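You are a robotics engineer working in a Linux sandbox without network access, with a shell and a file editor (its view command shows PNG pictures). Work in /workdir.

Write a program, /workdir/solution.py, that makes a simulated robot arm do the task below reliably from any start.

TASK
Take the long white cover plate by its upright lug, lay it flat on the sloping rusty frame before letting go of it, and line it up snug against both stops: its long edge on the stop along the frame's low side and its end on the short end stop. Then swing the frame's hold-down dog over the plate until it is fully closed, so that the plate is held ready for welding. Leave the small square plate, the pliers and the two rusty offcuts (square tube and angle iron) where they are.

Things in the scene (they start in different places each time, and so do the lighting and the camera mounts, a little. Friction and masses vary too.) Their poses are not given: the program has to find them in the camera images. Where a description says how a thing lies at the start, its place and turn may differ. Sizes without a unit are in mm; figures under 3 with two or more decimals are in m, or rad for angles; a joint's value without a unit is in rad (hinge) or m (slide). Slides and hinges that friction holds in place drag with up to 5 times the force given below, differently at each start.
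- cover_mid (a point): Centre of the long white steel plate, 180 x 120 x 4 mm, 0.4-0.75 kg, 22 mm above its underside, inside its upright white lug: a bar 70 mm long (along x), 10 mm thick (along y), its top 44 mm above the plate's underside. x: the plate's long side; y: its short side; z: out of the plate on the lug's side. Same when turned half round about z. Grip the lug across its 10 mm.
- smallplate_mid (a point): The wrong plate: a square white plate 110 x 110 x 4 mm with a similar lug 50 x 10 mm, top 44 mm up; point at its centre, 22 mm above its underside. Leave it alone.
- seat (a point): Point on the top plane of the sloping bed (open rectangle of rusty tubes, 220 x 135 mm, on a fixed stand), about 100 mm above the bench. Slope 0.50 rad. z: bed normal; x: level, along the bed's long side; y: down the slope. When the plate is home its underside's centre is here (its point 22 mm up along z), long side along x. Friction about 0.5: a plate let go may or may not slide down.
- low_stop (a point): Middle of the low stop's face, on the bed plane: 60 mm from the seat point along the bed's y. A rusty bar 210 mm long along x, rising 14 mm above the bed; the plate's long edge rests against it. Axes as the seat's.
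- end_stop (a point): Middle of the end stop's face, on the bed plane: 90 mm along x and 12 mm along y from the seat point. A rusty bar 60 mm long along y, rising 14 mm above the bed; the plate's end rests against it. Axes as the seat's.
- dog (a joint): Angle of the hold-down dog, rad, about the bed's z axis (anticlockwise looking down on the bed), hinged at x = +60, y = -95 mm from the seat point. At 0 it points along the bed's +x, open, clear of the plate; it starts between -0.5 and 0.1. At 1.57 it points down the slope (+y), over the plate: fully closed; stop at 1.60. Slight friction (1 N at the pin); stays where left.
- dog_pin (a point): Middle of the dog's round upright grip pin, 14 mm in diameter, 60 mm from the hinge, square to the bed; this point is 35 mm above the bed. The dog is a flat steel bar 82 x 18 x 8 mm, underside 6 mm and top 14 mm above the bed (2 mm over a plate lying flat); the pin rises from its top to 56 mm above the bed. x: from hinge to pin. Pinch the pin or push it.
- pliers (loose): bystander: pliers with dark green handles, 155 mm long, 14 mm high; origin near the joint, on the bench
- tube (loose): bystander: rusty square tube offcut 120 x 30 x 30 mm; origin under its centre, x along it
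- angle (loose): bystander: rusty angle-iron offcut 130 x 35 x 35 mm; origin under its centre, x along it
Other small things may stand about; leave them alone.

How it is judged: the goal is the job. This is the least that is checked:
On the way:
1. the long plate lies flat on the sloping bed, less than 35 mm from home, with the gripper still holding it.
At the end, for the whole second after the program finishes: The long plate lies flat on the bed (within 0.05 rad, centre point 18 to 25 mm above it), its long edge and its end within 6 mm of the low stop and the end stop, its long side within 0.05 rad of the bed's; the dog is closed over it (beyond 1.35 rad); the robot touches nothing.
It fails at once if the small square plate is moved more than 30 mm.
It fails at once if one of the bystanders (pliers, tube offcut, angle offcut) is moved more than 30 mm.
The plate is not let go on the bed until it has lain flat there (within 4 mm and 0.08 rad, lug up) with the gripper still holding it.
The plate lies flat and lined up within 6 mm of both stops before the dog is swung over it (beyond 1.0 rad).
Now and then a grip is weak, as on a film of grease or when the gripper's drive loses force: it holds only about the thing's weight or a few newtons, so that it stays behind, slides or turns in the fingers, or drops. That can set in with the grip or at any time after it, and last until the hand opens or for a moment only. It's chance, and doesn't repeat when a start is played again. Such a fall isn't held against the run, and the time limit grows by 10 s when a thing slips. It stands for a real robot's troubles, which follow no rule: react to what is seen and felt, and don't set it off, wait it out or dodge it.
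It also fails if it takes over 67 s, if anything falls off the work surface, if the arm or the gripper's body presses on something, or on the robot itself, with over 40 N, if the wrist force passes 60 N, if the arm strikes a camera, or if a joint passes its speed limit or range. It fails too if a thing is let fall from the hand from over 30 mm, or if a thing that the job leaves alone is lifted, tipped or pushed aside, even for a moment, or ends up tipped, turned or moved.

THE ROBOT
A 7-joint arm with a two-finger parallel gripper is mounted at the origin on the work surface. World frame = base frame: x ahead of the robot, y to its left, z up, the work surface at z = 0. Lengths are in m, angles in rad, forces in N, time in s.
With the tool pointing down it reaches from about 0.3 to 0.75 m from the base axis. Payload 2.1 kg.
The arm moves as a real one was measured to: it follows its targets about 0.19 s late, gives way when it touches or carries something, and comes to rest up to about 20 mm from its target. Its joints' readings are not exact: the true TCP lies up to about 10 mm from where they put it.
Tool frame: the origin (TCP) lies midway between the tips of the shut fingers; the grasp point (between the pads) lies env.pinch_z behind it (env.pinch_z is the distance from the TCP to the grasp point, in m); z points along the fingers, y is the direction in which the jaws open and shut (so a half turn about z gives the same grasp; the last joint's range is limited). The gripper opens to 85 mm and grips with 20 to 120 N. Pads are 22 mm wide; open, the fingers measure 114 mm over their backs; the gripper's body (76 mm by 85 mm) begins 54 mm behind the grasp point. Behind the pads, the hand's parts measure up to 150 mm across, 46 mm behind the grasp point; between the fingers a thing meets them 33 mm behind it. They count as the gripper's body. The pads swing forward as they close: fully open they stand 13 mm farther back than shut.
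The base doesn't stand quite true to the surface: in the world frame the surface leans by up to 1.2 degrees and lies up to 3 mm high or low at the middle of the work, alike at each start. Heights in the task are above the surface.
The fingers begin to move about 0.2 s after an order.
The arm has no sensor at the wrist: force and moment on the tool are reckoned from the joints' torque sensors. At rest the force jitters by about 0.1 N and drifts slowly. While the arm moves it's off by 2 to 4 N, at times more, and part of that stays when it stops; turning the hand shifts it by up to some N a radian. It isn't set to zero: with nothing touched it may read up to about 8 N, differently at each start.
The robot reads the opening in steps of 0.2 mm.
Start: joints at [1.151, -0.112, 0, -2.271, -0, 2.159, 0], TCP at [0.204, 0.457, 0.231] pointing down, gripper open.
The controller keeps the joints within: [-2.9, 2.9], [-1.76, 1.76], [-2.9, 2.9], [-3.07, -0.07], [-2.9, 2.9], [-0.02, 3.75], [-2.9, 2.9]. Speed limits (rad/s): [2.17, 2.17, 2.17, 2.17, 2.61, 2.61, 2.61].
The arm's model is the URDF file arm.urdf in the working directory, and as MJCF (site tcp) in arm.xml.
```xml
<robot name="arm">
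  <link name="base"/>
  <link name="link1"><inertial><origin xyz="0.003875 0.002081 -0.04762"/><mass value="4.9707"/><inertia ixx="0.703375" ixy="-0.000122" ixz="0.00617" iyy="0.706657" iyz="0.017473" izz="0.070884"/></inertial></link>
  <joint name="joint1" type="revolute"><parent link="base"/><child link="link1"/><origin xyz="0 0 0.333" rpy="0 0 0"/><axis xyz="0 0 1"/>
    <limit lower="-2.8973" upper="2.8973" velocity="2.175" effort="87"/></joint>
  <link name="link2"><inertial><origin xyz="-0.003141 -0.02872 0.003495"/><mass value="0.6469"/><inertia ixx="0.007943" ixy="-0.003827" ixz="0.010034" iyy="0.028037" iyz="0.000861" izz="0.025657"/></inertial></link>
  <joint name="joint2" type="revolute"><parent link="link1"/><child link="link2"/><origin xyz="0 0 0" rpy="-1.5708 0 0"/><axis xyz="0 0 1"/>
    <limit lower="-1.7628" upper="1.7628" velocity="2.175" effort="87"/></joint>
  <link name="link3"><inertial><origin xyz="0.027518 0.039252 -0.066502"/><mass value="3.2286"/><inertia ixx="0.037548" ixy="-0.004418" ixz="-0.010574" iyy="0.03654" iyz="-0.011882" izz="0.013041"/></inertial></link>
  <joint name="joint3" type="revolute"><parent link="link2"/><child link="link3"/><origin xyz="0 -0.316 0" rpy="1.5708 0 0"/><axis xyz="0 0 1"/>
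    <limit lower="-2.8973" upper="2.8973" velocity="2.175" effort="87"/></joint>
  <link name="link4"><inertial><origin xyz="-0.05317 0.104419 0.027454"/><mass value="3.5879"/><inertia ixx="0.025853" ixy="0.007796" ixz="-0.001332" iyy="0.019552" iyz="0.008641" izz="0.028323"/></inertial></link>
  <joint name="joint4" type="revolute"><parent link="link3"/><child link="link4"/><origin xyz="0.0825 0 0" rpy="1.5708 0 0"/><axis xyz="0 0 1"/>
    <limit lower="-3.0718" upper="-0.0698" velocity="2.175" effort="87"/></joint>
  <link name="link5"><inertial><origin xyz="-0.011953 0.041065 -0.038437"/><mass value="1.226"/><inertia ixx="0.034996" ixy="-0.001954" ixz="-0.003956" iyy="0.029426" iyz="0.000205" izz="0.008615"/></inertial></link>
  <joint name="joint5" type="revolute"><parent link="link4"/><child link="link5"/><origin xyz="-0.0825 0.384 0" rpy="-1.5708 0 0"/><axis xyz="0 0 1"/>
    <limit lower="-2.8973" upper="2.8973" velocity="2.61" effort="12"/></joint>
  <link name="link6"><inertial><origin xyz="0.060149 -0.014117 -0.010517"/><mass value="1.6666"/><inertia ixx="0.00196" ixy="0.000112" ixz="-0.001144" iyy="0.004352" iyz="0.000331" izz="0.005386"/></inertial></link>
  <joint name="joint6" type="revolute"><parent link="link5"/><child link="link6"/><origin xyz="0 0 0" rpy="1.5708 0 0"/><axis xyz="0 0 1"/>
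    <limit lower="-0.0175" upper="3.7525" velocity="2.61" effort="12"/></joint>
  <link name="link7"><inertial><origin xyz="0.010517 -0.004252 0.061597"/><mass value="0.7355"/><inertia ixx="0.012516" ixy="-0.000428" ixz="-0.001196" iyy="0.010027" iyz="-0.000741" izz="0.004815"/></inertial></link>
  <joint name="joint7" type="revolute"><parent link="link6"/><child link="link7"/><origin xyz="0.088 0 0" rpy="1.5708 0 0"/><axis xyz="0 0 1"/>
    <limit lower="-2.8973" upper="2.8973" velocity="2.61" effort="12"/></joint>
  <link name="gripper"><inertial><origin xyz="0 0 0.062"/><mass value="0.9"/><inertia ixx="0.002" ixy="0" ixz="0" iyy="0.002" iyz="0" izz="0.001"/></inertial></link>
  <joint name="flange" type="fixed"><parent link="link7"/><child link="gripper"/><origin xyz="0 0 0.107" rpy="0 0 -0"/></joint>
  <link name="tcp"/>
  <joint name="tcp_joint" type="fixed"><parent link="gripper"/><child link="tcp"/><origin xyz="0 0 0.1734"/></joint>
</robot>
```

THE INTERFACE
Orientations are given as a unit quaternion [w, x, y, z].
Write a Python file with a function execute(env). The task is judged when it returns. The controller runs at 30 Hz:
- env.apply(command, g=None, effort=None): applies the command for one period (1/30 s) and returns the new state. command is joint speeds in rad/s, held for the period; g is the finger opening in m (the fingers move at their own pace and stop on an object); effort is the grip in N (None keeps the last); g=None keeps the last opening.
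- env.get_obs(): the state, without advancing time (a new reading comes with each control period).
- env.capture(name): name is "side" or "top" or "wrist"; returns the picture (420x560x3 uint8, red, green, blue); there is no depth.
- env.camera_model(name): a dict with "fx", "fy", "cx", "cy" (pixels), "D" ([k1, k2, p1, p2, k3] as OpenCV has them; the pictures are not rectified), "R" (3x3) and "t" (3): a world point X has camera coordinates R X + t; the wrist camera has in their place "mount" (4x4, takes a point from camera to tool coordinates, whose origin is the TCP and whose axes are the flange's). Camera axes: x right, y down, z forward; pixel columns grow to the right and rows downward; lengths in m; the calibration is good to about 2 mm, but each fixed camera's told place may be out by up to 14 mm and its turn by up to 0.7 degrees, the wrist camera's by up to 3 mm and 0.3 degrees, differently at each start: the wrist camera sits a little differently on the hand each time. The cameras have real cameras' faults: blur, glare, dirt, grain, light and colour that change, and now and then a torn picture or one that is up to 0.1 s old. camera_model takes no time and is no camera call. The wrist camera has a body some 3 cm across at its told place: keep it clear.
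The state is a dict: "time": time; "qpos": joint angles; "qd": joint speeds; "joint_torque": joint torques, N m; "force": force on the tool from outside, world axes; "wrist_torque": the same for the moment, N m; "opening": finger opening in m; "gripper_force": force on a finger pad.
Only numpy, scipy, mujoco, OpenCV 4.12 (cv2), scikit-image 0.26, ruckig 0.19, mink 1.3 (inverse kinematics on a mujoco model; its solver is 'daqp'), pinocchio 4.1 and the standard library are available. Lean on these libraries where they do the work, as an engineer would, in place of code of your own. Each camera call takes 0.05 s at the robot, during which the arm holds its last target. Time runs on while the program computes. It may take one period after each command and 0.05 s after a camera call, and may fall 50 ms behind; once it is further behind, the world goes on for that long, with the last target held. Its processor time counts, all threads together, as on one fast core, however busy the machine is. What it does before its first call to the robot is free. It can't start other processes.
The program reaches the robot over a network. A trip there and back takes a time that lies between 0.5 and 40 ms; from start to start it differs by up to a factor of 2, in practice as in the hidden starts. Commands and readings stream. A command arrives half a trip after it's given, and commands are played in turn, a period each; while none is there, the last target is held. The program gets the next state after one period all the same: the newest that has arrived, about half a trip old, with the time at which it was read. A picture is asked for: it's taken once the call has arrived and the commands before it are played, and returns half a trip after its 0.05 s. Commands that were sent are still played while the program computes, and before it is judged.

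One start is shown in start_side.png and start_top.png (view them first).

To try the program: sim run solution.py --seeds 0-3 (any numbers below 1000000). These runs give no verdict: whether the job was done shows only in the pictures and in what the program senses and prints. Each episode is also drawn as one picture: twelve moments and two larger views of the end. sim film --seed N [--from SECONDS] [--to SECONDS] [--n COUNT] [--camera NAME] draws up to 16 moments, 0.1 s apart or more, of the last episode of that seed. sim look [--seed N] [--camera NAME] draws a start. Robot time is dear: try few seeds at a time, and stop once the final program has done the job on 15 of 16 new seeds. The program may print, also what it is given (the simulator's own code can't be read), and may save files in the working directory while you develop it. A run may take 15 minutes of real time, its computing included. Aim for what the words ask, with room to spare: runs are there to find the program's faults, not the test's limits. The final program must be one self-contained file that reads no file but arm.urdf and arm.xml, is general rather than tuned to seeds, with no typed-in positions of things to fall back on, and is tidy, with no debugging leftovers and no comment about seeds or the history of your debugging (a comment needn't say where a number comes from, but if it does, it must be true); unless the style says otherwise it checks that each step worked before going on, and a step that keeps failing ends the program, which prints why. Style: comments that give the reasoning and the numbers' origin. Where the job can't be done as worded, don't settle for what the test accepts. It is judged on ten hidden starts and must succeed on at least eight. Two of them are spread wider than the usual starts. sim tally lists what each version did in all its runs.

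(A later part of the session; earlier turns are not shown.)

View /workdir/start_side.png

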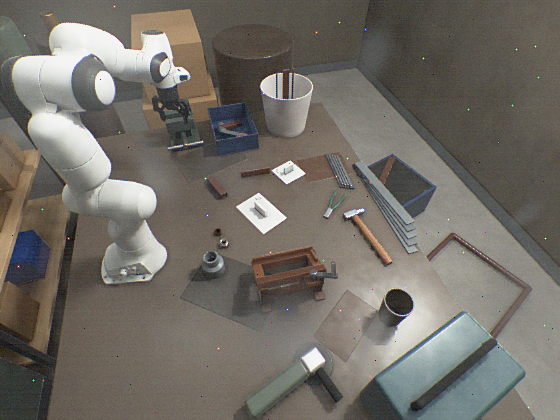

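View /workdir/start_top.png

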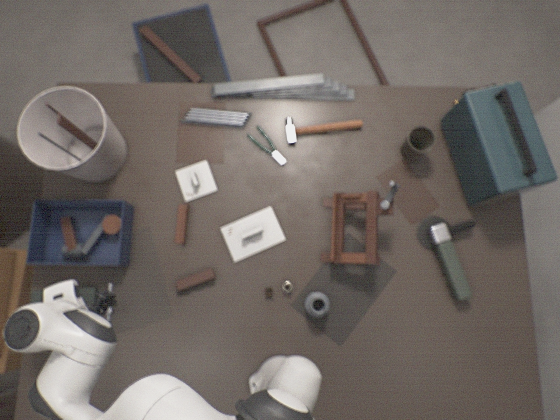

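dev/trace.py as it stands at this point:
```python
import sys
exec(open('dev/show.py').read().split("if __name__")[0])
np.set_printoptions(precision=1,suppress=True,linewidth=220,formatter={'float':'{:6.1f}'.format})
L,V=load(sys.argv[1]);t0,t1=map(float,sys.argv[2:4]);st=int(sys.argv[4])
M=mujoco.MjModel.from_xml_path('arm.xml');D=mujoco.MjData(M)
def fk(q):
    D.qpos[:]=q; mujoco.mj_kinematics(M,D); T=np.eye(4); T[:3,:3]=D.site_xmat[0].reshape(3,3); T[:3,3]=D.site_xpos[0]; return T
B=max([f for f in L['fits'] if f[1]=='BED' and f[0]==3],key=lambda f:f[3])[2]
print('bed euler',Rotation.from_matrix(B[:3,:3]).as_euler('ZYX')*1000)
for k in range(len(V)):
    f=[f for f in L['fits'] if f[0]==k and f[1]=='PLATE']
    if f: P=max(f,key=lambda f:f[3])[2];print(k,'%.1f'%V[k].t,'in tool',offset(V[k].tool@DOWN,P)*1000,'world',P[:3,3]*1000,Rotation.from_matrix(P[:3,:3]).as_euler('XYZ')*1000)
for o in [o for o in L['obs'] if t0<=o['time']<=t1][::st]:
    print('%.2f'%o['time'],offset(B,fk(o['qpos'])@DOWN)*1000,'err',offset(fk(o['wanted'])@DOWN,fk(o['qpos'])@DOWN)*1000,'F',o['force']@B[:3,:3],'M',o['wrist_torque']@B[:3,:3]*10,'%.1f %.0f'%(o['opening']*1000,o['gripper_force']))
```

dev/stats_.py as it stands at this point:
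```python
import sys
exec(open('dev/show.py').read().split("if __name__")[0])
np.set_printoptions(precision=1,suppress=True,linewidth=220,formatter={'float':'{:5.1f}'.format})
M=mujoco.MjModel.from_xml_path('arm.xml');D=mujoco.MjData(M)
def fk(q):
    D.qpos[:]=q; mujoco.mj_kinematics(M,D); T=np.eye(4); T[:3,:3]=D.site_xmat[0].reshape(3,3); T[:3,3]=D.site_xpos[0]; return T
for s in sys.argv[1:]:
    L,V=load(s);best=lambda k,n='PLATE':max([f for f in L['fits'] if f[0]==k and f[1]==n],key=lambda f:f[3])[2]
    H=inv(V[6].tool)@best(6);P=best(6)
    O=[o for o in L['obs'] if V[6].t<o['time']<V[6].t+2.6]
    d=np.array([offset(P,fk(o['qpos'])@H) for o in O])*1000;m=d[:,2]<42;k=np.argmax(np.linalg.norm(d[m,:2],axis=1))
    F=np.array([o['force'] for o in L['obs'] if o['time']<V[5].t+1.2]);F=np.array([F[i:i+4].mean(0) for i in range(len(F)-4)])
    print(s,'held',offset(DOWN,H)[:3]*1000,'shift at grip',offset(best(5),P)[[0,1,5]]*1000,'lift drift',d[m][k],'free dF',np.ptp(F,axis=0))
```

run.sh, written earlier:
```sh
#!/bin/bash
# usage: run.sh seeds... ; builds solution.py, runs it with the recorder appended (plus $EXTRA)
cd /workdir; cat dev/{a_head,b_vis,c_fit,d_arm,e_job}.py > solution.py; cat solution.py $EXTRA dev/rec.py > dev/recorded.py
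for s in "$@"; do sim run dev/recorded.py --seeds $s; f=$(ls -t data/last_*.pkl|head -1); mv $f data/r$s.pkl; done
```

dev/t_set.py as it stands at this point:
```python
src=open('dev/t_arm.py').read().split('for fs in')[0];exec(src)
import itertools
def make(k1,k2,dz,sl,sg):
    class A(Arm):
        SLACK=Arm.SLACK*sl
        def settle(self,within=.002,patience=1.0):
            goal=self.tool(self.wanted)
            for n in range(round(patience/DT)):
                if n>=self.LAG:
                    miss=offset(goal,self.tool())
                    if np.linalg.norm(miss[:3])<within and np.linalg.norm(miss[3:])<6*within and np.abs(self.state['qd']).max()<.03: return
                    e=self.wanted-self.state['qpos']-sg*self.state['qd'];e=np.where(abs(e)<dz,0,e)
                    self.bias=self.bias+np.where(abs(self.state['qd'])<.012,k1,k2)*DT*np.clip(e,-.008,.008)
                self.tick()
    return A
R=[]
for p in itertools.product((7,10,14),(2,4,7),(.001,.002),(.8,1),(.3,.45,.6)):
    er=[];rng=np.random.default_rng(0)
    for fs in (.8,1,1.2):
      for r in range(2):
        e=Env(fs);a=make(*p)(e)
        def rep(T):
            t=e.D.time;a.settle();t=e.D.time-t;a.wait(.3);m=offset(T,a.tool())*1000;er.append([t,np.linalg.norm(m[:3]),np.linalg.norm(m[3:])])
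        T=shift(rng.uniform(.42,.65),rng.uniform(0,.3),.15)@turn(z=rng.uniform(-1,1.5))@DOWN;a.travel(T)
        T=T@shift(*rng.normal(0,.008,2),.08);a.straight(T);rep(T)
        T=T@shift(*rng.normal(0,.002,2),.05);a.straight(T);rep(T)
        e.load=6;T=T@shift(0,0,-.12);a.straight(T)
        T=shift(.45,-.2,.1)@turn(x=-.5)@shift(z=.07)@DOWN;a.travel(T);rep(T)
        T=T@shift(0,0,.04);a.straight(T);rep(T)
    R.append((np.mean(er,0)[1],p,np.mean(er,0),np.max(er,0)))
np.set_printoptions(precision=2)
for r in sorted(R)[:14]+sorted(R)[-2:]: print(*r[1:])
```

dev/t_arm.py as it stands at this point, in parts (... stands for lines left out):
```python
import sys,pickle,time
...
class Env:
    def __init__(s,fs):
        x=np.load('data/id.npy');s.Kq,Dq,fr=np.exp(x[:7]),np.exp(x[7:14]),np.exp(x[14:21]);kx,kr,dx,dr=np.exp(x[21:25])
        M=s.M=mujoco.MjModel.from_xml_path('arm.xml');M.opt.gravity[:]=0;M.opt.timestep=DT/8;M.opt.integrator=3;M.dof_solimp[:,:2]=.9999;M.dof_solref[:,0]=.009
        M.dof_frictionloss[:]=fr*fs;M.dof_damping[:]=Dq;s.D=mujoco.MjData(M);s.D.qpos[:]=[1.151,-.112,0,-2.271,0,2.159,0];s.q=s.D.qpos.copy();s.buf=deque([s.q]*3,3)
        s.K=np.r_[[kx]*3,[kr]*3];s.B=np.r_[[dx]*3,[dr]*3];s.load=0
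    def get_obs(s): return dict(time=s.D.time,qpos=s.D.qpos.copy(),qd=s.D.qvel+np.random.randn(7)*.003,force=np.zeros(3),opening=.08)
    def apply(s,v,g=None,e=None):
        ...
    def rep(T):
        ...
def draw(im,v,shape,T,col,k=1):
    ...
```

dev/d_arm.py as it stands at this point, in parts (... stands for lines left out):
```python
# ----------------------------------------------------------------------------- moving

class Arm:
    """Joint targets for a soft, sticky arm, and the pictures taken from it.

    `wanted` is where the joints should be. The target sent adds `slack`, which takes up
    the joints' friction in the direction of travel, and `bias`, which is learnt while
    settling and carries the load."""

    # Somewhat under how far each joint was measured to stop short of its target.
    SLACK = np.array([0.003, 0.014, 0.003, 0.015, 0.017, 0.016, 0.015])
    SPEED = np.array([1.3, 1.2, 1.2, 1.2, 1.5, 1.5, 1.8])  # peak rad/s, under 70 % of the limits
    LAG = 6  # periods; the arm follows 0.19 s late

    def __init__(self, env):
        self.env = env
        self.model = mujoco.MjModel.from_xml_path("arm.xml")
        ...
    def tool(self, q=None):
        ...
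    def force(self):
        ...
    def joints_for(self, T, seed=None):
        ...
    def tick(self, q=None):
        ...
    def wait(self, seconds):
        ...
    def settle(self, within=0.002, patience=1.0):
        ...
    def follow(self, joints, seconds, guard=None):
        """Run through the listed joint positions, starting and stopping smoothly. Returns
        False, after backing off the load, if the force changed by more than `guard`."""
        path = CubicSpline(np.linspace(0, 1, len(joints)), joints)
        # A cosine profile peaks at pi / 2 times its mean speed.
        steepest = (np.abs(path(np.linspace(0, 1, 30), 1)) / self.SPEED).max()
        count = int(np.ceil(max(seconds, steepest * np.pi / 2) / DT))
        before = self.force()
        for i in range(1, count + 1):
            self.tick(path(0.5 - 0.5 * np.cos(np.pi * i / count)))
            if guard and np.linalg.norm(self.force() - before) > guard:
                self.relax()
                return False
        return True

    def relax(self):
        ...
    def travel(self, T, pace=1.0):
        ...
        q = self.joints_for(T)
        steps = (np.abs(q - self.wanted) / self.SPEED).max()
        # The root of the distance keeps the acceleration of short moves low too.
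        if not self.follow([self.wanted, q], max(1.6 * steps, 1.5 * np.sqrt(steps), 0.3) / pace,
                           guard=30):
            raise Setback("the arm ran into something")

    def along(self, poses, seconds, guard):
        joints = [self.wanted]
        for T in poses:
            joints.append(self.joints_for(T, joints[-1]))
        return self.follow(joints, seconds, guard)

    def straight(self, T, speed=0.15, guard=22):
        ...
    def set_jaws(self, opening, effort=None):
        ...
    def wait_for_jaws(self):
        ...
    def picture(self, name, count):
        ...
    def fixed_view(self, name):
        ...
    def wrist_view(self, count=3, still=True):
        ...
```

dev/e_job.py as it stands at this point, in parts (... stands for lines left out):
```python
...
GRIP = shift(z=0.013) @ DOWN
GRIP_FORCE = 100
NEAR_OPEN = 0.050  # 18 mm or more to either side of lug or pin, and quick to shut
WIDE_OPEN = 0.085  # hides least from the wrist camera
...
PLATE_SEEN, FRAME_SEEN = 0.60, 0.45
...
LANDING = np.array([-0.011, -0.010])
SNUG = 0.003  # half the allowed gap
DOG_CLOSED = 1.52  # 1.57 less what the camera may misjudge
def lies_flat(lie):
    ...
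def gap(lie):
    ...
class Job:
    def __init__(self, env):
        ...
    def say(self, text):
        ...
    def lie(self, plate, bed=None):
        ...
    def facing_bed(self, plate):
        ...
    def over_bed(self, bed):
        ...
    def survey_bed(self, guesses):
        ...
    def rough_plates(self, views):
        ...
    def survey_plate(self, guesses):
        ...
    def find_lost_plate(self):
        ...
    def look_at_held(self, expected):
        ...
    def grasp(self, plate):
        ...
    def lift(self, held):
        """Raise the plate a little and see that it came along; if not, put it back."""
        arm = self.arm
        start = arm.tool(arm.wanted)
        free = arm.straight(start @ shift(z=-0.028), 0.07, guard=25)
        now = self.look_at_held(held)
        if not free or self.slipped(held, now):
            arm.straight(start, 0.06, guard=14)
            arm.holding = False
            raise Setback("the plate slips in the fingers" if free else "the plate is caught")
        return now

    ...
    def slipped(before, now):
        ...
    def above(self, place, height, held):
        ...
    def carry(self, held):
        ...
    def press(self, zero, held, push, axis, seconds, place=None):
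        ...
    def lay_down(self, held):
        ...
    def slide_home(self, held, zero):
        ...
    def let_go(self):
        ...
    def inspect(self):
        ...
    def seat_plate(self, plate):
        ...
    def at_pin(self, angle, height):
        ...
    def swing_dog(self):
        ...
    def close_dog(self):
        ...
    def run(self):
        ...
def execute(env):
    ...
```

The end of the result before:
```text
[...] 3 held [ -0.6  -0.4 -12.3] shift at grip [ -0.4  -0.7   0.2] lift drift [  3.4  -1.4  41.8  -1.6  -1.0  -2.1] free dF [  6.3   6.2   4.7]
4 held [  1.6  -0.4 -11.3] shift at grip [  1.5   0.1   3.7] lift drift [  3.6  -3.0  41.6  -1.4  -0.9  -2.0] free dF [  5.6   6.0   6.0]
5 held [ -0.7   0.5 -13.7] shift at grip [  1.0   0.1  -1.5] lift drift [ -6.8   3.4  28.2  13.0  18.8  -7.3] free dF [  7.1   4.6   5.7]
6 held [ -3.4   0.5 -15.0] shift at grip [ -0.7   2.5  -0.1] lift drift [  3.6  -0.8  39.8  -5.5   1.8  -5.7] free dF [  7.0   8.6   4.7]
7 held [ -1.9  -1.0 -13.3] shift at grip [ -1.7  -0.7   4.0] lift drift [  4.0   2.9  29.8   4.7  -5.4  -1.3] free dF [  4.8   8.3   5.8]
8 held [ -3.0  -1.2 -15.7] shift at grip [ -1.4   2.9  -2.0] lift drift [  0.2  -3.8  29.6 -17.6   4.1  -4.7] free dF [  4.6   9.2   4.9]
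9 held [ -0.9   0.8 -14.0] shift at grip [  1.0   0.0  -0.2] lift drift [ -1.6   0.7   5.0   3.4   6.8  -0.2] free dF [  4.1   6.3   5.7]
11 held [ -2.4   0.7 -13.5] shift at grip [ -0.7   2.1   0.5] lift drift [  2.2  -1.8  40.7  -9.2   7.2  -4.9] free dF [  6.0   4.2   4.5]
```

```bash
cd /workdir; for s in 2 8; do python dev/trace.py $s 10.2 14.6 4 | cut -c1-6,58-170 | tail -n 32; done; python dev/trace.py 5 13.3 15.2 3 | cut -c1-6,58-170 | tail -n 19
```

```text
12 28.3] world [ 521.8 -219.2  103.7] [-541.9 -129.8  196.3]
13 38.9] world [ 521.7 -218.8  103.3] [-538.0 -129.9  197.8]
10.21 -2.6   -2.1   -7.0   -8.5    7.6    4.5] F [  -2.2    1.1   -4.1] M [   3.4   -1.9   -1.8] 50.1 0
10.34 -1.0   -0.9   -3.5   -4.1    2.2    4.3] F [  -2.1    1.6   -4.0] M [   3.6   -2.0   -2.0] 50.1 0
10.47 -0.4   -0.5   -2.2   -2.6    0.3    4.3] F [  -2.6    1.1   -4.8] M [   3.9   -2.0   -2.0] 50.1 0
10.77 -0.3   -0.5   -0.8   -2.5    0.5    4.2] F [  -2.4    0.9   -4.7] M [   4.0   -2.0   -1.5] 50.1 0
10.90  0.2   -0.6    5.0   -2.3    1.7    3.8] F [  -2.4    0.8   -4.9] M [   4.1   -2.1   -1.7] 50.1 0
11.03  1.1   -0.9   14.3   -2.2    3.6    3.1] F [  -2.3    0.4   -4.8] M [   4.2   -2.4   -1.6] 50.1 0
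11.17  1.5   -1.6   22.7   -2.4    6.6    0.5] F [  -1.4    0.4   -2.0] M [   2.5   -0.7   -0.8] 50.1 0
11.30  1.5   -2.4   25.3   -1.1    8.3   -3.8] F [  -1.1   -0.7   -0.1] M [   1.3    0.5    0.0] 50.1 0
11.43  1.1   -3.1   22.2   -0.6   10.3   -6.4] F [  -3.1   -0.4   -1.5] M [   2.1   -0.3   -1.3] 50.1 0
11.57  0.6   -3.5   15.6   -1.4   10.7   -7.0] F [  -2.7    1.2   -2.5] M [   2.1   -0.7   -1.9] 50.1 0
11.70 -0.2   -3.4    7.9   -1.9   10.0   -6.8] F [  -1.9   -1.2   -2.7] M [   2.7   -0.5   -0.1] 50.1 0
11.83 -0.7   -3.3    4.3   -1.9    9.6   -6.7] F [  -0.3   -1.1   -1.1] M [   1.8    0.3    0.9] 50.1 0
11.97 -0.5   -3.1    4.1   -1.3    8.6   -6.5] F [  -0.6   -1.2   -1.1] M [   1.8    0.3    0.9] 50.1 0
12.10 -0.1   -2.1    4.2   -0.6    4.6   -3.9] F [  -0.9   -0.9   -2.4] M [   2.5   -0.6    0.2] 50.1 0
12.23 -0.8   -0.4    3.2    0.3    1.8   -1.8] F [  -0.7   -0.8   -2.2] M [   2.8   -0.8    0.3] 50.1 0
12.37 -1.9   -0.5    0.5   -1.2    3.9   -1.1] F [  -0.3   -0.7   -1.8] M [   1.8    0.1    0.8] 50.1 0
12.50 -1.9   -0.4   -0.4   -0.7    3.4   -1.0] F [  -1.1   -1.0   -3.0] M [   2.7   -0.3    0.7] 50.1 0
12.63  0.2    1.3    1.0    2.5   -0.7   -0.6] F [  -3.4   -0.5   -3.1] M [   3.3   -1.4   -1.6] 50.1 0
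12.77  1.6    2.4    1.9    4.3   -3.1   -0.2] F [  -3.0   -0.2   -3.1] M [   3.2   -1.3   -1.5] 45.2 0
12.90  1.8    2.6    2.1    4.6   -3.5   -0.1] F [  -3.7   -0.3   -3.0] M [   2.9   -1.0   -1.7] 25.4 0
13.03  2.4    2.6    2.5    4.7   -5.1    0.6] F [  -2.6    0.2   -2.1] M [   0.6    1.0   -0.6] 8.3 100
13.17  2.6    2.6    2.6    4.8   -5.4    0.7] F [  -2.6    0.5   -2.8] M [   1.9    1.8   -0.2] 8.3 100
13.45  2.6    2.6    2.4    4.8   -5.4    0.7] F [  -2.9    0.6   -2.9] M [   2.3    1.8   -0.2] 8.3 100
13.58  2.6    2.6   -1.2    4.8   -5.4    0.7] F [  -2.9    0.6   -2.9] M [   2.3    1.7   -0.2] 8.3 100
13.72  2.6    2.7   -7.9    4.6   -5.3    0.7] F [  -2.3    3.3   -8.6] M [   3.3   -1.2   -1.2] 8.3 99
13.85  2.1    2.1  -15.6    2.6   -3.2    0.6] F [  -1.3    3.5  -10.8] M [   3.5   -1.5   -0.1] 8.3 99
13.98  2.0    1.7  -18.1    0.3   -1.3    0.5] F [  -1.3    6.2  -10.9] M [   3.6   -1.6   -1.6] 8.3 99
14.12  2.8    1.9  -13.2   -0.1   -2.1    0.1] F [  -1.7    5.5  -10.2] M [   3.1   -1.5   -1.9] 8.3 99
14.25  3.9    2.3   -6.2    0.8   -4.1   -0.3] F [  -0.9    4.3   -9.6] M [   3.5   -1.7   -1.0] 8.3 99
14.38  4.4    2.5   -3.0    1.4   -5.2   -0.5] F [  -1.6    4.8   -8.8] M [   2.7   -1.1   -1.7] 8.3 99
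19 43.8] world [ 476.1  -97.2  104.2] [-525.3  -93.0  152.0]
20 54.2] world [ 475.9  -96.8  104.0] [-524.8  -92.6  152.8]
10.37 -0.7   -0.4   -3.6   -3.4    1.7    0.1] F [  -1.1    4.9    3.9] M [   2.4   -0.2    1.6] 50.1 0
10.50 -0.5   -0.4   -1.2   -3.5    2.2   -0.1] F [  -1.2    4.9    3.9] M [   2.1   -0.2    1.7] 50.1 0
10.63  0.1   -0.5    5.6   -3.5    3.7   -0.3] F [  -1.1    4.8    4.1] M [   2.5    0.0    1.5] 50.1 0
10.77  0.6   -1.2   15.1   -5.1    5.6    0.9] F [   0.3    4.5    4.3] M [   2.4    0.3    0.5] 50.1 0
10.90  0.7   -2.6   22.3   -6.7    7.3    4.3] F [   1.7    2.9    4.7] M [   3.3    1.0   -0.8] 50.1 0
11.03  0.5   -3.4   23.8   -6.8    7.4    7.0] F [   1.2    3.7    7.6] M [   5.4    0.7   -0.4] 50.1 0
11.17  0.3   -3.4   20.3   -6.4    6.4    8.2] F [   1.5    6.5    4.9] M [   2.7    0.9   -0.2] 50.1 0
11.30 -0.1   -2.8   14.1   -4.2    4.2    9.1] F [   1.5    5.0    5.2] M [   3.7    1.1   -0.5] 50.1 0
11.43 -0.6   -2.3    8.2   -1.9    2.0    9.5] F [   0.7    5.9    4.9] M [   3.1    0.9    0.1] 50.1 0
11.57 -0.7   -1.9    6.1   -0.9    1.3    9.5] F [   1.1    4.0    3.6] M [   2.7    1.2   -0.2] 50.1 0
11.70 -0.3   -1.1    6.5    0.6    0.6    8.6] F [   0.6    4.1    3.8] M [   2.6    0.9    0.2] 50.1 0
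11.83  0.4    0.4    6.6    4.4   -1.7    4.7] F [  -0.1    3.6    4.1] M [   3.0    0.5    0.7] 50.1 0
11.97  0.4    0.7    4.8    4.1   -1.9    3.1] F [   1.1    3.4    4.4] M [   3.4    0.8   -0.1] 50.1 0
12.10 -0.5   -1.0    1.3   -1.6    0.9    3.3] F [  -0.5    4.0    4.0] M [   3.0    0.6    1.0] 50.1 0
12.23 -0.2   -0.0    0.3    0.5    0.2    2.8] F [   0.7    4.6    4.5] M [   3.5    1.1    0.1] 50.1 0
12.37  1.1    2.6    1.8    5.2   -2.0    0.9] F [   0.4    3.2    5.5] M [   4.3    0.3    0.4] 50.1 0
12.50  1.5    3.6    2.4    6.8   -2.7   -0.0] F [   0.4    3.6    4.4] M [   3.5    0.6    0.6] 45.2 0
12.63  1.5    3.6    2.4    6.9   -2.8   -0.3] F [   0.1    3.7    4.3] M [   3.5    0.8    0.6] 25.4 0
12.77  1.6    3.8    2.7    7.4   -3.2   -0.0] F [   1.7    4.1    4.2] M [   1.3    1.0    0.1] 8.1 100
12.90  1.6    4.0    2.7    7.6   -3.3   -0.0] F [   1.4    4.9    3.6] M [   2.0    2.1    0.8] 8.1 100
13.19  1.6    4.0    2.6    7.6   -3.3   -0.0] F [   1.6    4.9    3.4] M [   1.2    1.9    0.6] 8.1 100
13.32  1.6    4.0   -1.0    7.6   -3.3    0.0] F [   1.5    4.9    3.4] M [   1.3    2.0    0.8] 8.1 100
13.46  1.5    3.8   -7.9    6.7   -3.0   -0.1] F [   1.8    7.3   -0.2] M [   3.0    0.7   -0.6] 8.1 99
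13.59  0.8    1.6  -15.9   -1.4    0.0   -0.1] F [   1.9    7.6   -0.4] M [   3.0    1.7   -0.7] 8.1 99
13.72  0.8    0.7  -18.4   -5.8    1.1   -0.4] F [   0.1    9.3   -1.4] M [   1.7    0.8    0.5] 8.1 99
13.86  1.6    1.1  -13.3   -6.1    0.1   -1.2] F [   2.1    9.3   -1.2] M [   1.6    0.8   -1.2] 8.1 98
13.99  2.3    1.9   -6.3   -4.3   -1.1   -2.7] F [   2.0    9.4   -1.9] M [   0.3    1.0   -0.6] 8.1 98
14.12  2.7    2.4   -3.1   -3.3   -1.8   -3.1] F [   1.5    8.9   -0.8] M [   1.7    1.0   -0.5] 8.1 98
14.42  2.2    1.6   -3.8   -4.8   -1.1   -3.0] F [   2.4    8.2   -1.6] M [   1.6    1.6   -1.2] 8.1 98
14.55  1.9    1.5  -13.1   -5.0   -1.0   -3.0] F [   2.6    8.3   -1.3] M [   1.8    1.4   -1.5] 8.1 98
16 39.9] world [ 417.0 -125.2  101.6] [-540.2   30.3  -67.1]
17 49.2] world [ 416.8 -125.2  101.5] [-540.2   31.2  -67.0]
13.35  1.7   -0.4    1.3   -1.4   -2.8   -0.0] F [   0.8   -1.2   -2.5] M [ -10.1   -6.1    3.2] 8.4 99
13.45  1.7   -0.4   -0.1   -1.4   -2.8   -0.0] F [   0.7   -1.2   -2.7] M [ -10.1   -6.2    3.2] 8.4 99
13.55  1.7   -0.4   -4.0   -1.4   -2.8   -0.0] F [   0.7   -1.1   -2.7] M [ -10.1   -6.2    3.2] 8.4 99
13.65  1.7   -0.4   -9.4   -1.3   -2.6   -0.1] F [   1.3    0.2   -5.5] M [  -8.8   -6.6    2.7] 8.4 99
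13.75  0.5    0.4  -15.3    1.8    1.7   -0.1] F [   2.2    0.2   -6.6] M [  -9.8  -10.8    1.1] 8.4 99
13.85 -1.1    1.5  -19.3    6.3    8.3   -0.2] F [   2.9    1.1   -7.2] M [  -8.3  -13.1   -1.9] 8.4 99
13.95 -2.0    1.8  -19.5    8.5   12.2   -0.4] F [   1.1    0.9   -6.0] M [  -6.9   -5.9    1.9] 8.4 99
14.05 -1.9    1.4  -15.6    8.6   12.8   -1.3] F [   1.5    0.1   -6.7] M [  -9.9   -8.4    2.6] 8.4 99
14.15 -1.8    1.1  -10.4    7.9   11.6   -3.4] F [   1.0    1.3   -6.3] M [  -6.2   -7.7    0.1] 8.4 99
14.25 -1.8    1.0   -7.0    7.0   10.1   -4.5] F [   1.7    1.9   -6.2] M [  -4.5   -9.1   -2.2] 8.4 99
14.35 -2.3    1.3   -5.6    6.6    9.7   -4.8] F [   1.5    2.3   -7.2] M [  -5.4  -10.8   -2.3] 8.4 99
14.45 -2.9    1.8   -5.7    7.1   10.2   -4.8] F [   1.3    2.4   -7.2] M [  -5.2   -9.9   -2.0] 8.4 99
14.71 -3.6    2.4   -7.8    8.1   11.5   -4.8] F [   1.2    2.2   -6.6] M [  -4.7   -8.4   -1.4] 8.4 99
14.81 -3.5    2.5  -16.2    8.2   11.4   -5.0] F [   1.1    2.1   -6.5] M [  -4.7   -7.8   -1.0] 8.4 99
14.91 -3.7    2.9  -29.8    9.1   12.3   -5.8] F [   1.2    1.9   -6.7] M [  -5.5   -7.3   -0.2] 8.4 99
15.01 -4.2    3.4  -43.9   11.2   15.3   -6.8] F [   0.1    1.7   -7.6] M [  -7.8   -5.7    2.7] 8.4 99
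15.11 -4.0    3.1  -53.2   11.3   16.1   -8.6] F [  -1.1    2.5   -9.5] M [  -8.1   -5.7    2.5] 8.4 99
```

```bash
cd /workdir; cat > dev/sysid2.py <<'E'
import pickle,numpy as np,mujoco
from scipy.optimize import least_squares
from multiprocessing import Pool
np.set_printoptions(precision=3,suppress=True,linewidth=200)
R=[]
for s in (1,2,4,8):
    O=[o for o in pickle.load(open(f'data/r{s}.pkl','rb'))['obs'] if o['time']<12.5]
    R.append((np.array([o['time'] for o in O]),np.array([o['sent'] for o in O]),np.array([o['qpos'] for o in O])))
M=mujoco.MjModel.from_xml_path('arm.xml');M.opt.gravity[:]=0;M.opt.timestep=1/240;M.opt.integrator=3
def sim(x,t,Q,Y):
    Kq,Dq,fr=np.exp(x[:7]),np.exp(x[7:14]),np.exp(x[14:21]);kx,kr,dx,dr=np.exp(x[21:25]);dl=x[25]
    M.dof_frictionloss[:]=fr;M.dof_damping[:]=Dq;M.dof_solimp[:,:2]=1-np.exp(x[26]);M.dof_solref[:,0]=.01
    D=mujoco.MjData(M);D.qpos[:]=Y[0];J=np.zeros((6,7));out=[];ts=np.arange(t[0],t[-1]+.01,1/240)
    T=np.array([np.interp(ts-dl,t,Q[:,j]) for j in range(7)]).T
    K=np.r_[[kx]*3,[kr]*3];B=np.r_[[dx]*3,[dr]*3]
    for q in T:
        mujoco.mj_step1(M,D);mujoco.mj_jacSite(M,D,J[:3],J[3:],0);e=q+x[27:34]-D.qpos
        D.qfrc_applied[:]=Kq*e+J.T@(K*(J@e)-B*(J@D.qvel))+D.qfrc_bias;out.append(D.qpos.copy());mujoco.mj_step2(M,D)
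    out=np.array(out);return np.array([np.interp(t,ts,out[:,j]) for j in range(7)]).T
x0=np.r_[np.log([40,30,50,25,35,25,10,7,6,7,5,5,3,2,.5,1,.5,1,.8,.5,.4,400,15,37,2]),.05,np.log(.01),np.zeros(7)]
h=np.r_[np.ones(25)*.02,.002,.05,np.ones(7)*3e-4]
def f(x):
    r=[]
    for t,Q,Y in R:
        v=np.abs(np.gradient(Y,axis=0)).max(1,keepdims=True)*30
        r.append(((sim(x,t,Q,Y)-Y)/(1+3*v)).ravel()*1000)
    return np.r_[np.concatenate(r),(x-x0)*3]
if __name__=='__main__':
  with Pool(4) as p:
    def jac(x):
        r=p.map(f,[x]+[x+d for d in np.diag(h)]);return ((np.array(r[1:])-r[0])/h[:,None]).T
    s=least_squares(f,x0,x_scale=h*20,jac=jac,max_nfev=25)
  print(np.std(s.fun),np.exp(s.x[:25]),s.x[25],np.exp(s.x[26]),s.x[27:]);np.save('data/id2.npy',s.x)
  for r in R: print(np.std(sim(s.x,*r)-r[2],0)*1000)
E
time python dev/sysid2.py
```

```text
1.2658896152235513 [ 65.883  48.945 100.479  48.508  96.365  46.674  28.346   8.659   9.577   3.769   9.313   8.92    4.374   3.391   0.957   1.464   1.169   1.063   2.139   1.268   0.803 419.383  28.332  31.397
   3.405] 0.10131999980235287 0.006021497760656554 [ 0.     0.009 -0.001  0.001 -0.001  0.004  0.003]
[1.41  1.745 1.21  1.879 2.127 2.173 2.698]
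[1.039 3.233 0.905 2.537 2.176 1.857 2.302]
[2.999 5.202 1.529 4.394 1.822 1.717 2.836]
[1.948 2.195 0.524 2.613 2.372 1.916 2.7  ]

real	0m24.561s
user	1m28.994s
sys	0m0.237s
```

```bash
cd /workdir; cat > dev/t_set.py <<'E'
src=open('dev/t_arm.py').read().split('for fs in')[0].replace('data/id.npy','data/id2.npy').replace('=.9999','=.994').replace('[s.q]*3,3','[s.q]*2,2') ;exec(src)
import itertools
from multiprocessing import Pool
def make(k,lead,dz,sl,km,ex):
    class A(Arm):
        SLACK=Arm.SLACK*sl;fb=False
        def learn(self,g,v):
            e=self.wanted-self.state['qpos']-lead*self.state['qd']+(lead-.2)*v;e=np.where(abs(e)<dz,0,np.clip(e,-.01,.01))
            self.bias=self.bias+g*DT*e
        def tick(self,q=None):
            if self.fb and q is not None: self.learn(km,(q-self.wanted)/DT)
            Arm.tick(self,q);self.tr.append(self.tool())
        def settle(self,within=.002,patience=1.0):
            goal=self.tool(self.wanted)
            for n in range(round(patience/DT)):
                if n>=self.LAG:
                    miss=offset(goal,self.tool(self.state['qpos']+ex*self.state['qd']))
                    if np.linalg.norm(miss[:3])<within and np.linalg.norm(miss[3:])<6*within and (ex or np.abs(self.state['qd']).max()<.03): return
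                    self.learn(k,0)
                self.tick()
    return A
def ev(p):
    er=[];rng=np.random.default_rng(0)
    for fs in (.7,1,1.3):
      for r in range(5):
        e=Env(fs);a=make(*p)(e);a.tr=[];e.load=rng.normal(1,1.5)
        T=shift(rng.uniform(.42,.65),rng.uniform(0,.3),.17)@turn(z=rng.uniform(-1,1.5))@DOWN;a.travel(T);a.wait(.5);a.fb=True
        T=T@pose([*rng.normal(0,.008,2),.105],rng.normal(0,[.01,.01,.04]));a.straight(T,.18);a.settle(.004,.6);a.wait(.3)
        T=T@shift(*rng.normal(0,.003,2),.052);a.straight(T,.08);t=e.D.time;a.settle();t=e.D.time-t;a.wait(.5);m=offset(T,a.tool())*1000
        P=a.tool();e.load+=rng.uniform(4,7);a.tr=[];a.straight(T@shift(z=-.028),.07);a.wait(.4);a.straight(T@shift(z=-.13),.2)
        d=np.array([offset(P,x) for x in a.tr])*1000;d=d[d[:,2]>-42]
        er.append([t,np.linalg.norm(m[:2]),abs(m[2]),np.linalg.norm(m[3:]),np.linalg.norm(d[:,:2],axis=1).max()])
    er=np.array(er);return er[:,1].mean()+.5*er[:,2].mean()+.7*er[:,4].mean(),p,er.mean(0),er.max(0)
with Pool(4) as P: R=P.map(ev,[(6.5,.3,.0015,1,0,0)]+list(itertools.product((2.5,4,6),(.2,.35),(.001,),(.8,1.1,1.4),(0,2,4),(0,.25))))
np.set_printoptions(precision=2)
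for r in [R[0]]+sorted(R,key=lambda r:r[0])[:16]: print(*r[1:])
E
time python dev/t_set.py
```

```text
(6.5, 0.3, 0.0015, 1, 0, 0) [ 0.89  1.31  0.69  3.15 10.42] [ 1.    2.56  2.76  6.71 19.35]
(6, 0.2, 0.001, 0.8, 4, 0.25) [0.42 0.71 0.42 1.55 5.48] [ 0.67  1.89  2.69  2.83 10.17]
(6, 0.2, 0.001, 0.8, 4, 0) [0.59 0.86 0.21 1.3  5.45] [ 0.7   1.67  0.54  2.44 10.41]
(4, 0.2, 0.001, 0.8, 4, 0) [0.65 0.85 0.56 1.18 5.53] [ 0.93  1.64  1.01  2.33 10.32]
(6, 0.2, 0.001, 1.1, 4, 0) [0.68 1.05 0.48 1.76 5.67] [ 1.    2.15  1.3   3.87 11.28]
(4, 0.2, 0.001, 0.8, 4, 0.25) [0.46 0.95 0.98 1.22 5.55] [ 0.63  2.43  1.62  2.73 10.26]
(6, 0.35, 0.001, 0.8, 4, 0) [0.66 0.95 0.86 1.86 5.79] [ 1.    1.67  1.69  6.98 10.36]
(2.5, 0.2, 0.001, 0.8, 4, 0) [0.84 1.   1.01 1.23 5.74] [ 1.    1.91  1.45  2.72 10.32]
(4, 0.35, 0.001, 0.8, 4, 0) [0.79 0.94 1.01 1.86 5.9 ] [ 1.    2.41  1.53  8.26 10.33]
(6, 0.35, 0.001, 0.8, 4, 0.25) [0.38 1.   0.88 2.44 6.03] [ 0.6   3.64  3.52  8.67 11.3 ]
(4, 0.2, 0.001, 1.1, 4, 0) [0.79 1.24 0.51 1.72 5.99] [ 1.    2.51  1.23  4.12 11.06]
(6, 0.35, 0.001, 1.1, 4, 0.25) [0.53 1.38 0.42 2.53 5.87] [ 0.9   3.43  1.6   7.64 11.19]
(6, 0.35, 0.001, 1.1, 4, 0) [0.77 1.31 0.87 2.59 5.7 ] [ 1.    2.58  2.44  5.19 10.75]
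(6, 0.2, 0.001, 1.1, 4, 0.25) [0.46 1.26 0.52 2.07 6.17] [ 0.7   2.89  2.89  4.19 11.73]
(6, 0.2, 0.001, 0.8, 2, 0) [0.59 1.11 0.56 1.82 6.42] [ 0.97  1.98  2.11  4.42 10.71]
(4, 0.35, 0.001, 0.8, 4, 0.25) [0.44 0.98 1.61 2.11 5.92] [ 0.8   2.56  4.18  7.62 10.5 ]
(6, 0.2, 0.001, 0.8, 2, 0.25) [0.44 1.15 0.41 1.62 6.59] [ 0.63  2.5   2.1   3.53 10.81]

real	0m24.151s
user	1m31.291s
sys	0m0.398s
```

```bash
cd /workdir; cat > dev/ed.py <<'E'
def edit(f,pairs):
    s=open(f).read()
    for a,b in pairs:
        if isinstance(a,tuple):
            i=s.index(a[0]);j=s.index(a[1],i);s=s[:i]+b+s[j:]
        else:
            assert a in s,a
            s=s.replace(a,b)
    open(f,'w').write(s)
E
python - <<'E'
exec(open('dev/ed.py').read())
edit('dev/d_arm.py',[
("[0.003, 0.014, 0.003, 0.015, 0.017, 0.016, 0.015]","[0.003, 0.012, 0.003, 0.012, 0.014, 0.013, 0.013]"),
('''which is learnt while
    settling and carries the load.''','''which is learnt from
    the remaining error and carries the load.'''),
(("    def settle","        path = CubicSpline"),'''    def learn(self):
        """Add to `bias` the error as it will be once the lag has passed. Errors too small to
        matter are left, or the joints would hunt about their friction."""
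        error = self.wanted - self.state["qpos"] - self.LAG * DT * self.state["qd"]
        error = np.where(np.abs(error) < 0.001, 0, np.clip(error, -0.01, 0.01))
        self.bias = np.clip(self.bias + 4.5 * DT * error, -0.06, 0.06)

    def settle(self, within=0.002, patience=1.0):
        """Wait until the tool is about to rest where it is wanted. Only for free space."""
        goal = self.tool(self.wanted)
        for n in range(round(patience / DT)):
            q, qd = self.state["qpos"], self.state["qd"]
            miss = offset(goal, self.tool(q + 0.25 * qd))
            if (n >= self.LAG and np.linalg.norm(miss[:3]) < within
                    and np.linalg.norm(miss[3:]) < 6 * within):
                return
            self.learn()
            self.tick()

    def follow(self, joints, seconds, guard, exact=False):
        """Run through the listed joint positions, starting and stopping smoothly; if `exact`,
        correct errors on the way. Returns False, after backing off the load, if the force
        changed by more than `guard`."""
'''),
('''            self.tick(path(0.5 - 0.5 * np.cos(np.pi * i / count)))
            if guard and np''','''            if exact:
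                self.learn()
            self.tick(path(0.5 - 0.5 * np.cos(np.pi * i / count)))
            if np'''),
("def along(self, poses, seconds, guard):","def along(self, poses, seconds, guard, exact=False):"),
("return self.follow(joints, seconds, guard)","return self.follow(joints, seconds, guard, exact)"),
("                          seconds, guard)","                          seconds, guard, exact=True)"),
])
edit('dev/e_job.py',[
('''"""Raise the plate a little and see that it came along; if not, put it back."""''','''"""Raise the plate slowly past the 35 mm offcuts, which may lie a few mm from it, and
        see that it came along; if not, put it back."""'''),
("shift(z=-0.028), 0.07","shift(z=-0.042), 0.05"),
])
E
inj(){ sed "s/COND/$2/;s/TICKS/$3/" dev/inj.tmpl > dev/inj.py; EXTRA=dev/inj.py dev/run.sh $1; }
inj 12 "d<0.03 and z<0.15" 12; inj 13 "z>0.02" 12; inj 14 "d<0.03 and z<0.123" 170; python dev/stats_.py 12 14
```

```text
seed 12: ran (46.3 s, 2.39 s of it while the program computed)
  peaks (forces smoothed over 0.04 s; joint_speed as a share of its limit): {'wrist_N': 19.94, 'joint_speed': 0.6}
  printed:
      4.3 s  frame at [ 0.525 -0.264  0.108], support 0.78
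      6.2 s  near [-1.8  5.   1.5 13.8  3.9  4.6], support 0.76
      9.0 s  plate at [ 0.649  0.275 -0.   ], support 0.95
     13.1 s  held; slip [-1.9  2.2  0.2  0.8 -5.3 -0.3], support 0.91
     14.7 s  held; slip [ 0.1 -0.1 -0.7 -0.1  1.3  0.2], support 0.92
     17.7 s  held; slip [-0.   0.  -0.4  0.9  5.5 -0.3], support 0.86
     18.4 s  INJECT
     19.1 s  the plate has slipped out of the fingers
     22.4 s  plate at [ 0.513 -0.269  0.108], support 0.94
     27.7 s  held; slip [-0.4  1.3 -0.5  1.6 10.2  1.4], support 0.85
     31.8 s  held; slip [-0.1  0.   0.1  1.4  3.4  2.7], support 0.85
     31.8 s  seated (True, True); [-1.3  0.8  0.3 -3.8  4.7  3.2]
     34.8 s  inspect [-0.1 -0.7  0.9  1.7  0.2  0.7] 0.77 0.92 dog 0.06 0.82
     34.8 s  the plate is home, gap 0.7 mm
     44.9 s  inspect [-0.1 -0.7  0.6  0.1  2.2  0.3] 0.76 0.90 dog 1.60 0.70
     44.9 s  the dog is closed, at 1.60 rad
seed 12 drawn, picture: /workdir/pics/film_35_12.png
1 run
seed 13: ran (49.52 s, 2.27 s of it while the program computed)
  peaks (forces smoothed over 0.04 s; joint_speed as a share of its limit): {'wrist_N': 16.2, 'joint_speed': 0.58}
  printed:
      4.2 s  frame at [ 0.461 -0.269  0.106], support 0.77
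      6.1 s  near [-0.7  4.8  0.8 10.6  8.3  3.4], support 0.75
      8.8 s  plate at [ 0.632  0.229 -0.001], support 0.94
     12.9 s  held; slip [ 1.3  1.3  0.5 -0.6 -0.3 -1.5], support 0.89
     13.5 s  INJECT
     14.2 s  the plate has slipped out of the fingers
     18.2 s  plate at [ 0.639  0.229 -0.001], support 0.96
     23.3 s  held; slip [ 0.9  2.2  0.4  0.6 -2.5  0.7], support 0.88
     24.8 s  held; slip [ 0.  -0.1 -0.7 -0.1  1.8 -0. ], support 0.90
     27.7 s  held; slip [ 0.3  0.  -0.1 -0.1  1.3  0.1], support 0.94
     29.4 s  held; slip [-0.1  0.1  0.4 -0.4 -0.9  0.5], support 0.92
     31.2 s  held; slip [-0.1  0.3 -0.1 -0.3 -0.2 -0.6], support 0.89
     31.2 s  landed True [ -7.3 -11.9   0.5  -4.1  -7.2  -0.1]
     34.9 s  held; slip [-0.1 -1.1 -1.4 -0.1 -2.5 -1. ], support 0.91
     34.9 s  seated (True, True); [-1.2 -0.1  0.5 -5.   3.8  1.3]
     37.9 s  inspect [-0.2 -0.6  0.3 -2.2 -4.6  0.4] 0.73 0.94 dog 0.10 0.73
     37.9 s  the plate is home, gap 0.6 mm
     48.1 s  inspect [-0.3 -0.6  0.2 -1.6 -9.7  0.7] 0.70 0.92 dog 1.62 0.80
     48.1 s  the dog is closed, at 1.62 rad
seed 13 drawn, picture: /workdir/pics/film_36_13.png
1 run
seed 14: ran (41.73 s, 3.85 s of it while the program computed)
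  peaks (forces smoothed over 0.04 s; joint_speed as a share of its limit): {'wrist_N': 16.35, 'joint_speed': 0.57}
  printed:
      3.9 s  frame at [ 0.469 -0.151  0.103], support 0.70
      5.9 s  near [-1.8  5.6  1.7  9.2 -2.5  1.9], support 0.73
      8.4 s  plate at [ 0.586  0.166 -0.   ], support 0.93
     12.2 s  held; slip [-0.7 -0.   0.2 -0.9 -0.1 -0.4], support 0.87
     13.8 s  held; slip [ 0.1  0.3 -0.4 -0.5 -3.6  0.4], support 0.89
     16.5 s  held; slip [ 0.2  0.2 -0.2  0.   1.   0.3], support 0.93
     18.2 s  held; slip [-0.2  0.1  0.4  0.4 -2.   0.4], support 0.90
     19.2 s  INJECT
     20.9 s  held; slip [ 2.4  2.  10.8  0.5 -0.6  0.4], support 0.87
     20.9 s  landed True [-8.6 -8.7  0.6 -2.1 -0.3 -0.7]
     25.8 s  held; slip [-4.4 -0.5  5.8 -0.2 -6.3 -0.9], support 0.70
     25.8 s  seated (True, True); [-0.3  3.7  6.4 -5.4 -2.4  5.2]
     29.6 s  inspect [-0.3 -0.3  1.  -4.4 -0.9  0.4] 0.73 0.88 dog -0.48 0.69
     29.6 s  the plate is home, gap 0.4 mm
     40.3 s  inspect [-0.3 -0.3  1.1 -1.9 -2.8 -0.2] 0.71 0.87 dog 1.60 0.74
     40.3 s  the dog is closed, at 1.60 rad
seed 14 drawn, picture: /workdir/pics/film_37_14.png
1 run
12 held [ -1.5   0.2 -14.5] shift at grip [ -1.9   2.2  -0.3] lift drift [  1.6  -5.8   8.4 -21.7  -4.0  -0.5] free dF [  6.3   6.1   5.6]
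14 held [ -0.2   0.3 -13.4] shift at grip [ -0.7  -0.0  -0.4] lift drift [  4.5   0.7  34.8  -0.1  -4.4  -1.8] free dF [  5.1   6.8   4.8]
```

```bash
cd /workdir; python dev/trace.py 12 11.3 15.2 3 | cut -c1-6,52-170 | tail -n 38;python - <<'E'
import pickle,numpy as np
np.set_printoptions(precision=1,suppress=True,linewidth=220,formatter={'float':'{:6.1f}'.format})
for o in [o for o in pickle.load(open('data/r12.pkl','rb'))['obs'] if 11.5<o['time']<15][::4]: print('%.2f'%o['time'],(o['qpos']-o['wanted'])*1000,(o['sent']-o['wanted'])*1000)
E
```

```text
13 34.    5.5] world [ 524.5 -263.7  109.0] [-545.9   59.1 -111.9]
14 44.   -1.0] world [ 524.5 -263.8  108.7] [-546.9   61.8 -110.7]
11.31 err [   2.3   -5.5   12.9  -19.3    2.3    0.8] F [   0.6    1.6    2.8] M [  -4.7   -3.2    4.6] 50.1 0
11.41 err [   2.4   -5.8   11.1  -19.4    2.1    3.5] F [   1.9    1.2    3.0] M [  -3.8   -1.9    4.4] 50.1 0
11.51 err [   1.8   -4.3    9.3  -13.4    2.7    5.1] F [   2.2    1.9    3.5] M [  -6.2   -2.8    6.1] 50.1 0
11.61 err [   0.9   -2.2    8.8   -5.1    3.1    3.8] F [   1.5    4.0    3.1] M [  -9.2   -3.0    8.9] 50.1 0
11.71 err [   0.2   -0.6    9.0    1.2    2.9    1.8] F [   1.2    3.7    3.0] M [  -8.4   -2.8    8.2] 50.1 0
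11.81 err [  -0.1    0.1    8.1    3.2    1.9    0.8] F [   1.5    3.1    4.5] M [  -9.0   -4.6    7.6] 50.1 0
11.91 err [  -0.0   -0.1    6.3    1.6    1.0    0.8] F [   1.1    3.9    4.2] M [ -10.0   -4.7    8.7] 50.1 0
12.01 err [  -0.0   -0.3    3.8   -0.1    0.6    0.9] F [   3.1    3.4    3.2] M [  -8.4    1.2   10.3] 50.1 0
12.11 err [  -0.1   -0.4    1.5   -0.6    0.5    0.7] F [   1.9    3.5    1.4] M [  -6.5    1.9    9.0] 50.1 0
12.21 err [  -0.2   -0.1    0.3   -0.2    0.5    0.3] F [   2.4    2.6    1.1] M [  -4.5    3.3    7.9] 50.1 0
12.31 err [  -0.2    0.3    0.4    0.6    0.5    0.1] F [   2.7    2.9    1.2] M [  -5.4    3.8    8.6] 50.1 0
12.41 err [  -0.3    1.0    1.0    2.0    0.7   -0.1] F [   1.1    3.2    0.8] M [  -5.5    1.3    7.6] 49.5 0
12.51 err [  -0.4    1.4    1.4    2.8    0.8   -0.1] F [   1.7    3.2    0.8] M [  -5.4    2.5    8.0] 35.6 0
12.61 err [  -0.4    1.5    1.5    3.0    0.9   -0.2] F [   1.4    3.2    0.8] M [  -5.7    2.2    8.0] 20.4 0
12.71 err [  -0.4    1.9    1.8    4.0    0.8   -0.2] F [   2.0    5.5   -1.0] M [  -5.0   -3.5    5.6] 8.1 99
12.81 err [  -0.4    2.0    1.7    4.0    0.7   -0.2] F [  -0.6    3.1    1.5] M [  -7.1    0.3    8.4] 8.1 100
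12.91 err [  -0.4    2.0    1.7    4.0    0.7   -0.2] F [  -0.7    3.0    1.7] M [  -7.5    0.3    8.5] 8.1 100
13.17 err [  -0.4    2.0    1.3    4.0    0.7   -0.2] F [  -0.7    3.0    1.8] M [  -7.7    0.1    8.4] 8.1 100
13.27 err [  -0.4    2.0   -0.4    4.0    0.7   -0.1] F [  -0.7    2.9    1.8] M [  -7.8   -0.0    8.7] 8.1 100
13.37 err [  -0.4    2.1   -3.4    4.2    0.7   -0.2] F [  -0.3    4.2   -0.3] M [  -7.7   -0.2    8.3] 8.1 100
13.47 err [  -0.5    2.3   -7.5    4.7    0.8   -0.2] F [   0.2    5.8   -2.1] M [  -7.9   -1.4    8.0] 8.1 99
13.57 err [  -0.4    2.1  -12.4    4.0    0.7   -0.2] F [   0.9    6.3   -2.7] M [  -6.3   -3.3    6.9] 8.1 99
13.67 err [  -0.1    0.4  -17.4   -2.5   -0.5   -0.3] F [   1.8    6.7   -4.0] M [  -6.6    0.6    8.5] 8.1 99
13.77 err [   0.5   -2.2  -21.2  -12.1   -2.2   -0.4] F [   1.9    8.0   -4.5] M [  -9.2    2.3   11.9] 8.1 99
13.87 err [   0.9   -3.5  -22.6  -17.4   -3.2   -0.6] F [   2.0    7.5   -4.4] M [  -8.0    2.3   10.8] 8.1 99
13.97 err [   1.2   -3.4  -21.4  -16.8   -3.3   -0.9] F [   2.3    5.9   -4.6] M [  -4.6    2.8    7.8] 8.1 99
14.07 err [   1.0   -2.8  -17.8  -13.4   -2.9   -0.7] F [   2.3    6.9   -4.3] M [  -6.7    2.1    9.5] 8.1 99
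14.17 err [   0.5   -2.3  -12.6   -9.7   -2.4   -0.1] F [   0.9    7.1   -4.8] M [  -6.5    1.2    8.9] 8.1 99
14.27 err [   0.0   -1.9   -6.8   -6.4   -2.0    0.6] F [   2.4    7.3   -5.1] M [  -6.6    5.4   11.2] 8.1 99
14.37 err [  -0.3   -1.7   -2.4   -3.8   -1.8    1.0] F [   2.4    7.2   -4.2] M [  -7.4    4.3   11.2] 8.1 99
14.47 err [  -0.3   -1.8   -1.1   -3.0   -1.7    1.0] F [   2.3    6.2   -4.0] M [  -6.0    3.1    9.0] 8.1 99
14.72 err [  -0.1   -3.7   -3.2   -7.1   -2.2    1.2] F [   2.8    7.2   -3.7] M [  -7.7    2.9   10.8] 8.1 99
14.82 err [  -0.3   -3.9   -9.6   -7.4   -2.2    1.2] F [   3.3    7.0   -3.8] M [  -7.0    3.9   10.9] 8.1 99
14.92 err [  -0.7   -3.6  -21.4   -6.3   -2.1    1.2] F [   2.0    7.0   -4.9] M [  -6.7    2.9    9.6] 8.1 99
15.02 err [  -1.3   -2.3  -33.3   -1.6   -1.6    0.9] F [   1.6    7.4   -7.0] M [  -5.2    4.1    9.0] 8.1 99
15.12 err [  -1.7    1.0  -37.9    7.0   -1.0   -0.0] F [   0.5    8.9   -8.0] M [  -8.4    5.2   11.4] 8.1 99
11.51 [  -2.2  -20.9   -0.2   -6.9    6.9  -26.7  -12.6] [   3.2    5.2    3.7    9.6  -19.0   13.5   22.7]
11.64 [  -0.9  -19.2   -0.2   -8.3    5.4  -13.0   -8.2] [   2.6    4.4    3.8   16.3  -19.0    7.5   23.7]
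11.78 [   0.2  -17.7   -0.2   -7.7    3.1   -6.6   -3.4] [   1.6    9.9    3.8   20.4  -19.0    3.6   22.0]
11.91 [   0.4  -12.6   -0.2   -4.9    1.6   -5.9   -2.0] [   1.4   14.9    3.8   21.6  -19.0    6.4   22.0]
12.04 [   0.4   -6.3   -0.2   -2.5    1.2   -4.1   -1.6] [   1.4   15.4    3.8   21.6  -19.0    8.5   23.0]
12.18 [   0.4   -1.4   -0.2   -0.8    1.0   -0.9   -1.0] [   1.4   13.3    3.8   21.4  -19.2    7.2   23.2]
12.31 [   0.4   -0.1   -0.2    0.9    0.9   -0.3   -0.5] [   1.4   13.3    3.8   21.4  -19.2    7.2   23.2]
12.44 [   0.4   -0.1   -0.2    2.7    0.9   -0.3   -0.4] [   1.4   13.3    3.8   21.4  -19.2    7.2   23.2]
12.57 [   0.4   -0.1   -0.2    3.3    0.9   -0.3   -0.3] [   1.4   13.3    3.8   21.4  -19.2    7.2   23.2]
12.71 [   0.4   -0.2   -0.2    4.0    0.5   -0.1   -0.0] [   1.4   13.3    3.8   21.4  -19.2    7.2   23.2]
12.84 [   0.4    0.2   -0.2    4.3    0.4   -0.1    0.0] [   1.4   13.3    3.8   21.4  -19.2    7.2   23.2]
13.13 [   0.4    0.4   -0.1    4.4    0.4    0.0    0.0] [   1.4   12.7    3.8   20.6  -19.2    6.7   23.2]
13.27 [   0.3    4.0   -0.1    5.1    0.2    3.0    0.1] [   1.4   -2.5    3.8   15.2  -18.7   -5.4   22.9]
13.40 [  -0.0   11.9   -0.1    7.0   -0.0    9.5    0.3] [   1.4  -15.5    3.8    5.9  -17.5  -22.2   22.3]
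13.53 [  -0.4   22.9   -0.2    8.8   -0.5   18.7    0.5] [   1.4  -21.5    3.9   -5.7  -15.8  -28.2   21.4]
13.67 [  -0.8   33.4   -0.1   10.3   -0.9   20.6    0.8] [   1.4  -27.5    3.9  -17.3  -13.9  -32.3   20.2]
13.80 [  -1.3   39.7   -0.1   11.3   -1.4   13.6    1.0] [   1.6  -33.5    3.9  -26.4  -11.3  -27.3   18.9]
13.93 [  -1.7   38.9   -0.1   10.3   -1.8   10.9    1.3] [   2.5  -39.5    3.9  -31.7   -8.6  -22.4   17.1]
14.07 [  -1.8   30.4    0.3    6.3   -2.2   10.4    1.4] [   3.4  -45.1    3.9  -33.4   -6.3  -21.3   15.5]
14.20 [  -1.0   17.1    0.8    1.8   -2.3    6.5    1.5] [   3.6  -44.6    3.3  -32.0   -4.2  -19.5   14.2]
14.33 [   0.1    4.0    0.8   -1.9   -2.3    1.0    1.5] [   3.4  -42.1    2.9  -30.5   -3.4  -17.8   13.7]
14.47 [   0.3   -1.2    0.8   -4.5   -2.4    0.0    1.5] [   3.4  -42.1    2.9  -30.5   -3.4  -17.8   13.7]
14.75 [   0.3    1.4    0.8   -9.0   -2.4    2.7    1.7] [   3.4  -41.9    2.7  -27.5   -2.2  -17.8   12.6]
14.88 [   0.1   21.0    0.8  -10.1   -3.2   23.8    2.8] [   3.4  -45.6    2.4  -17.7    2.5  -22.1    7.0]
```

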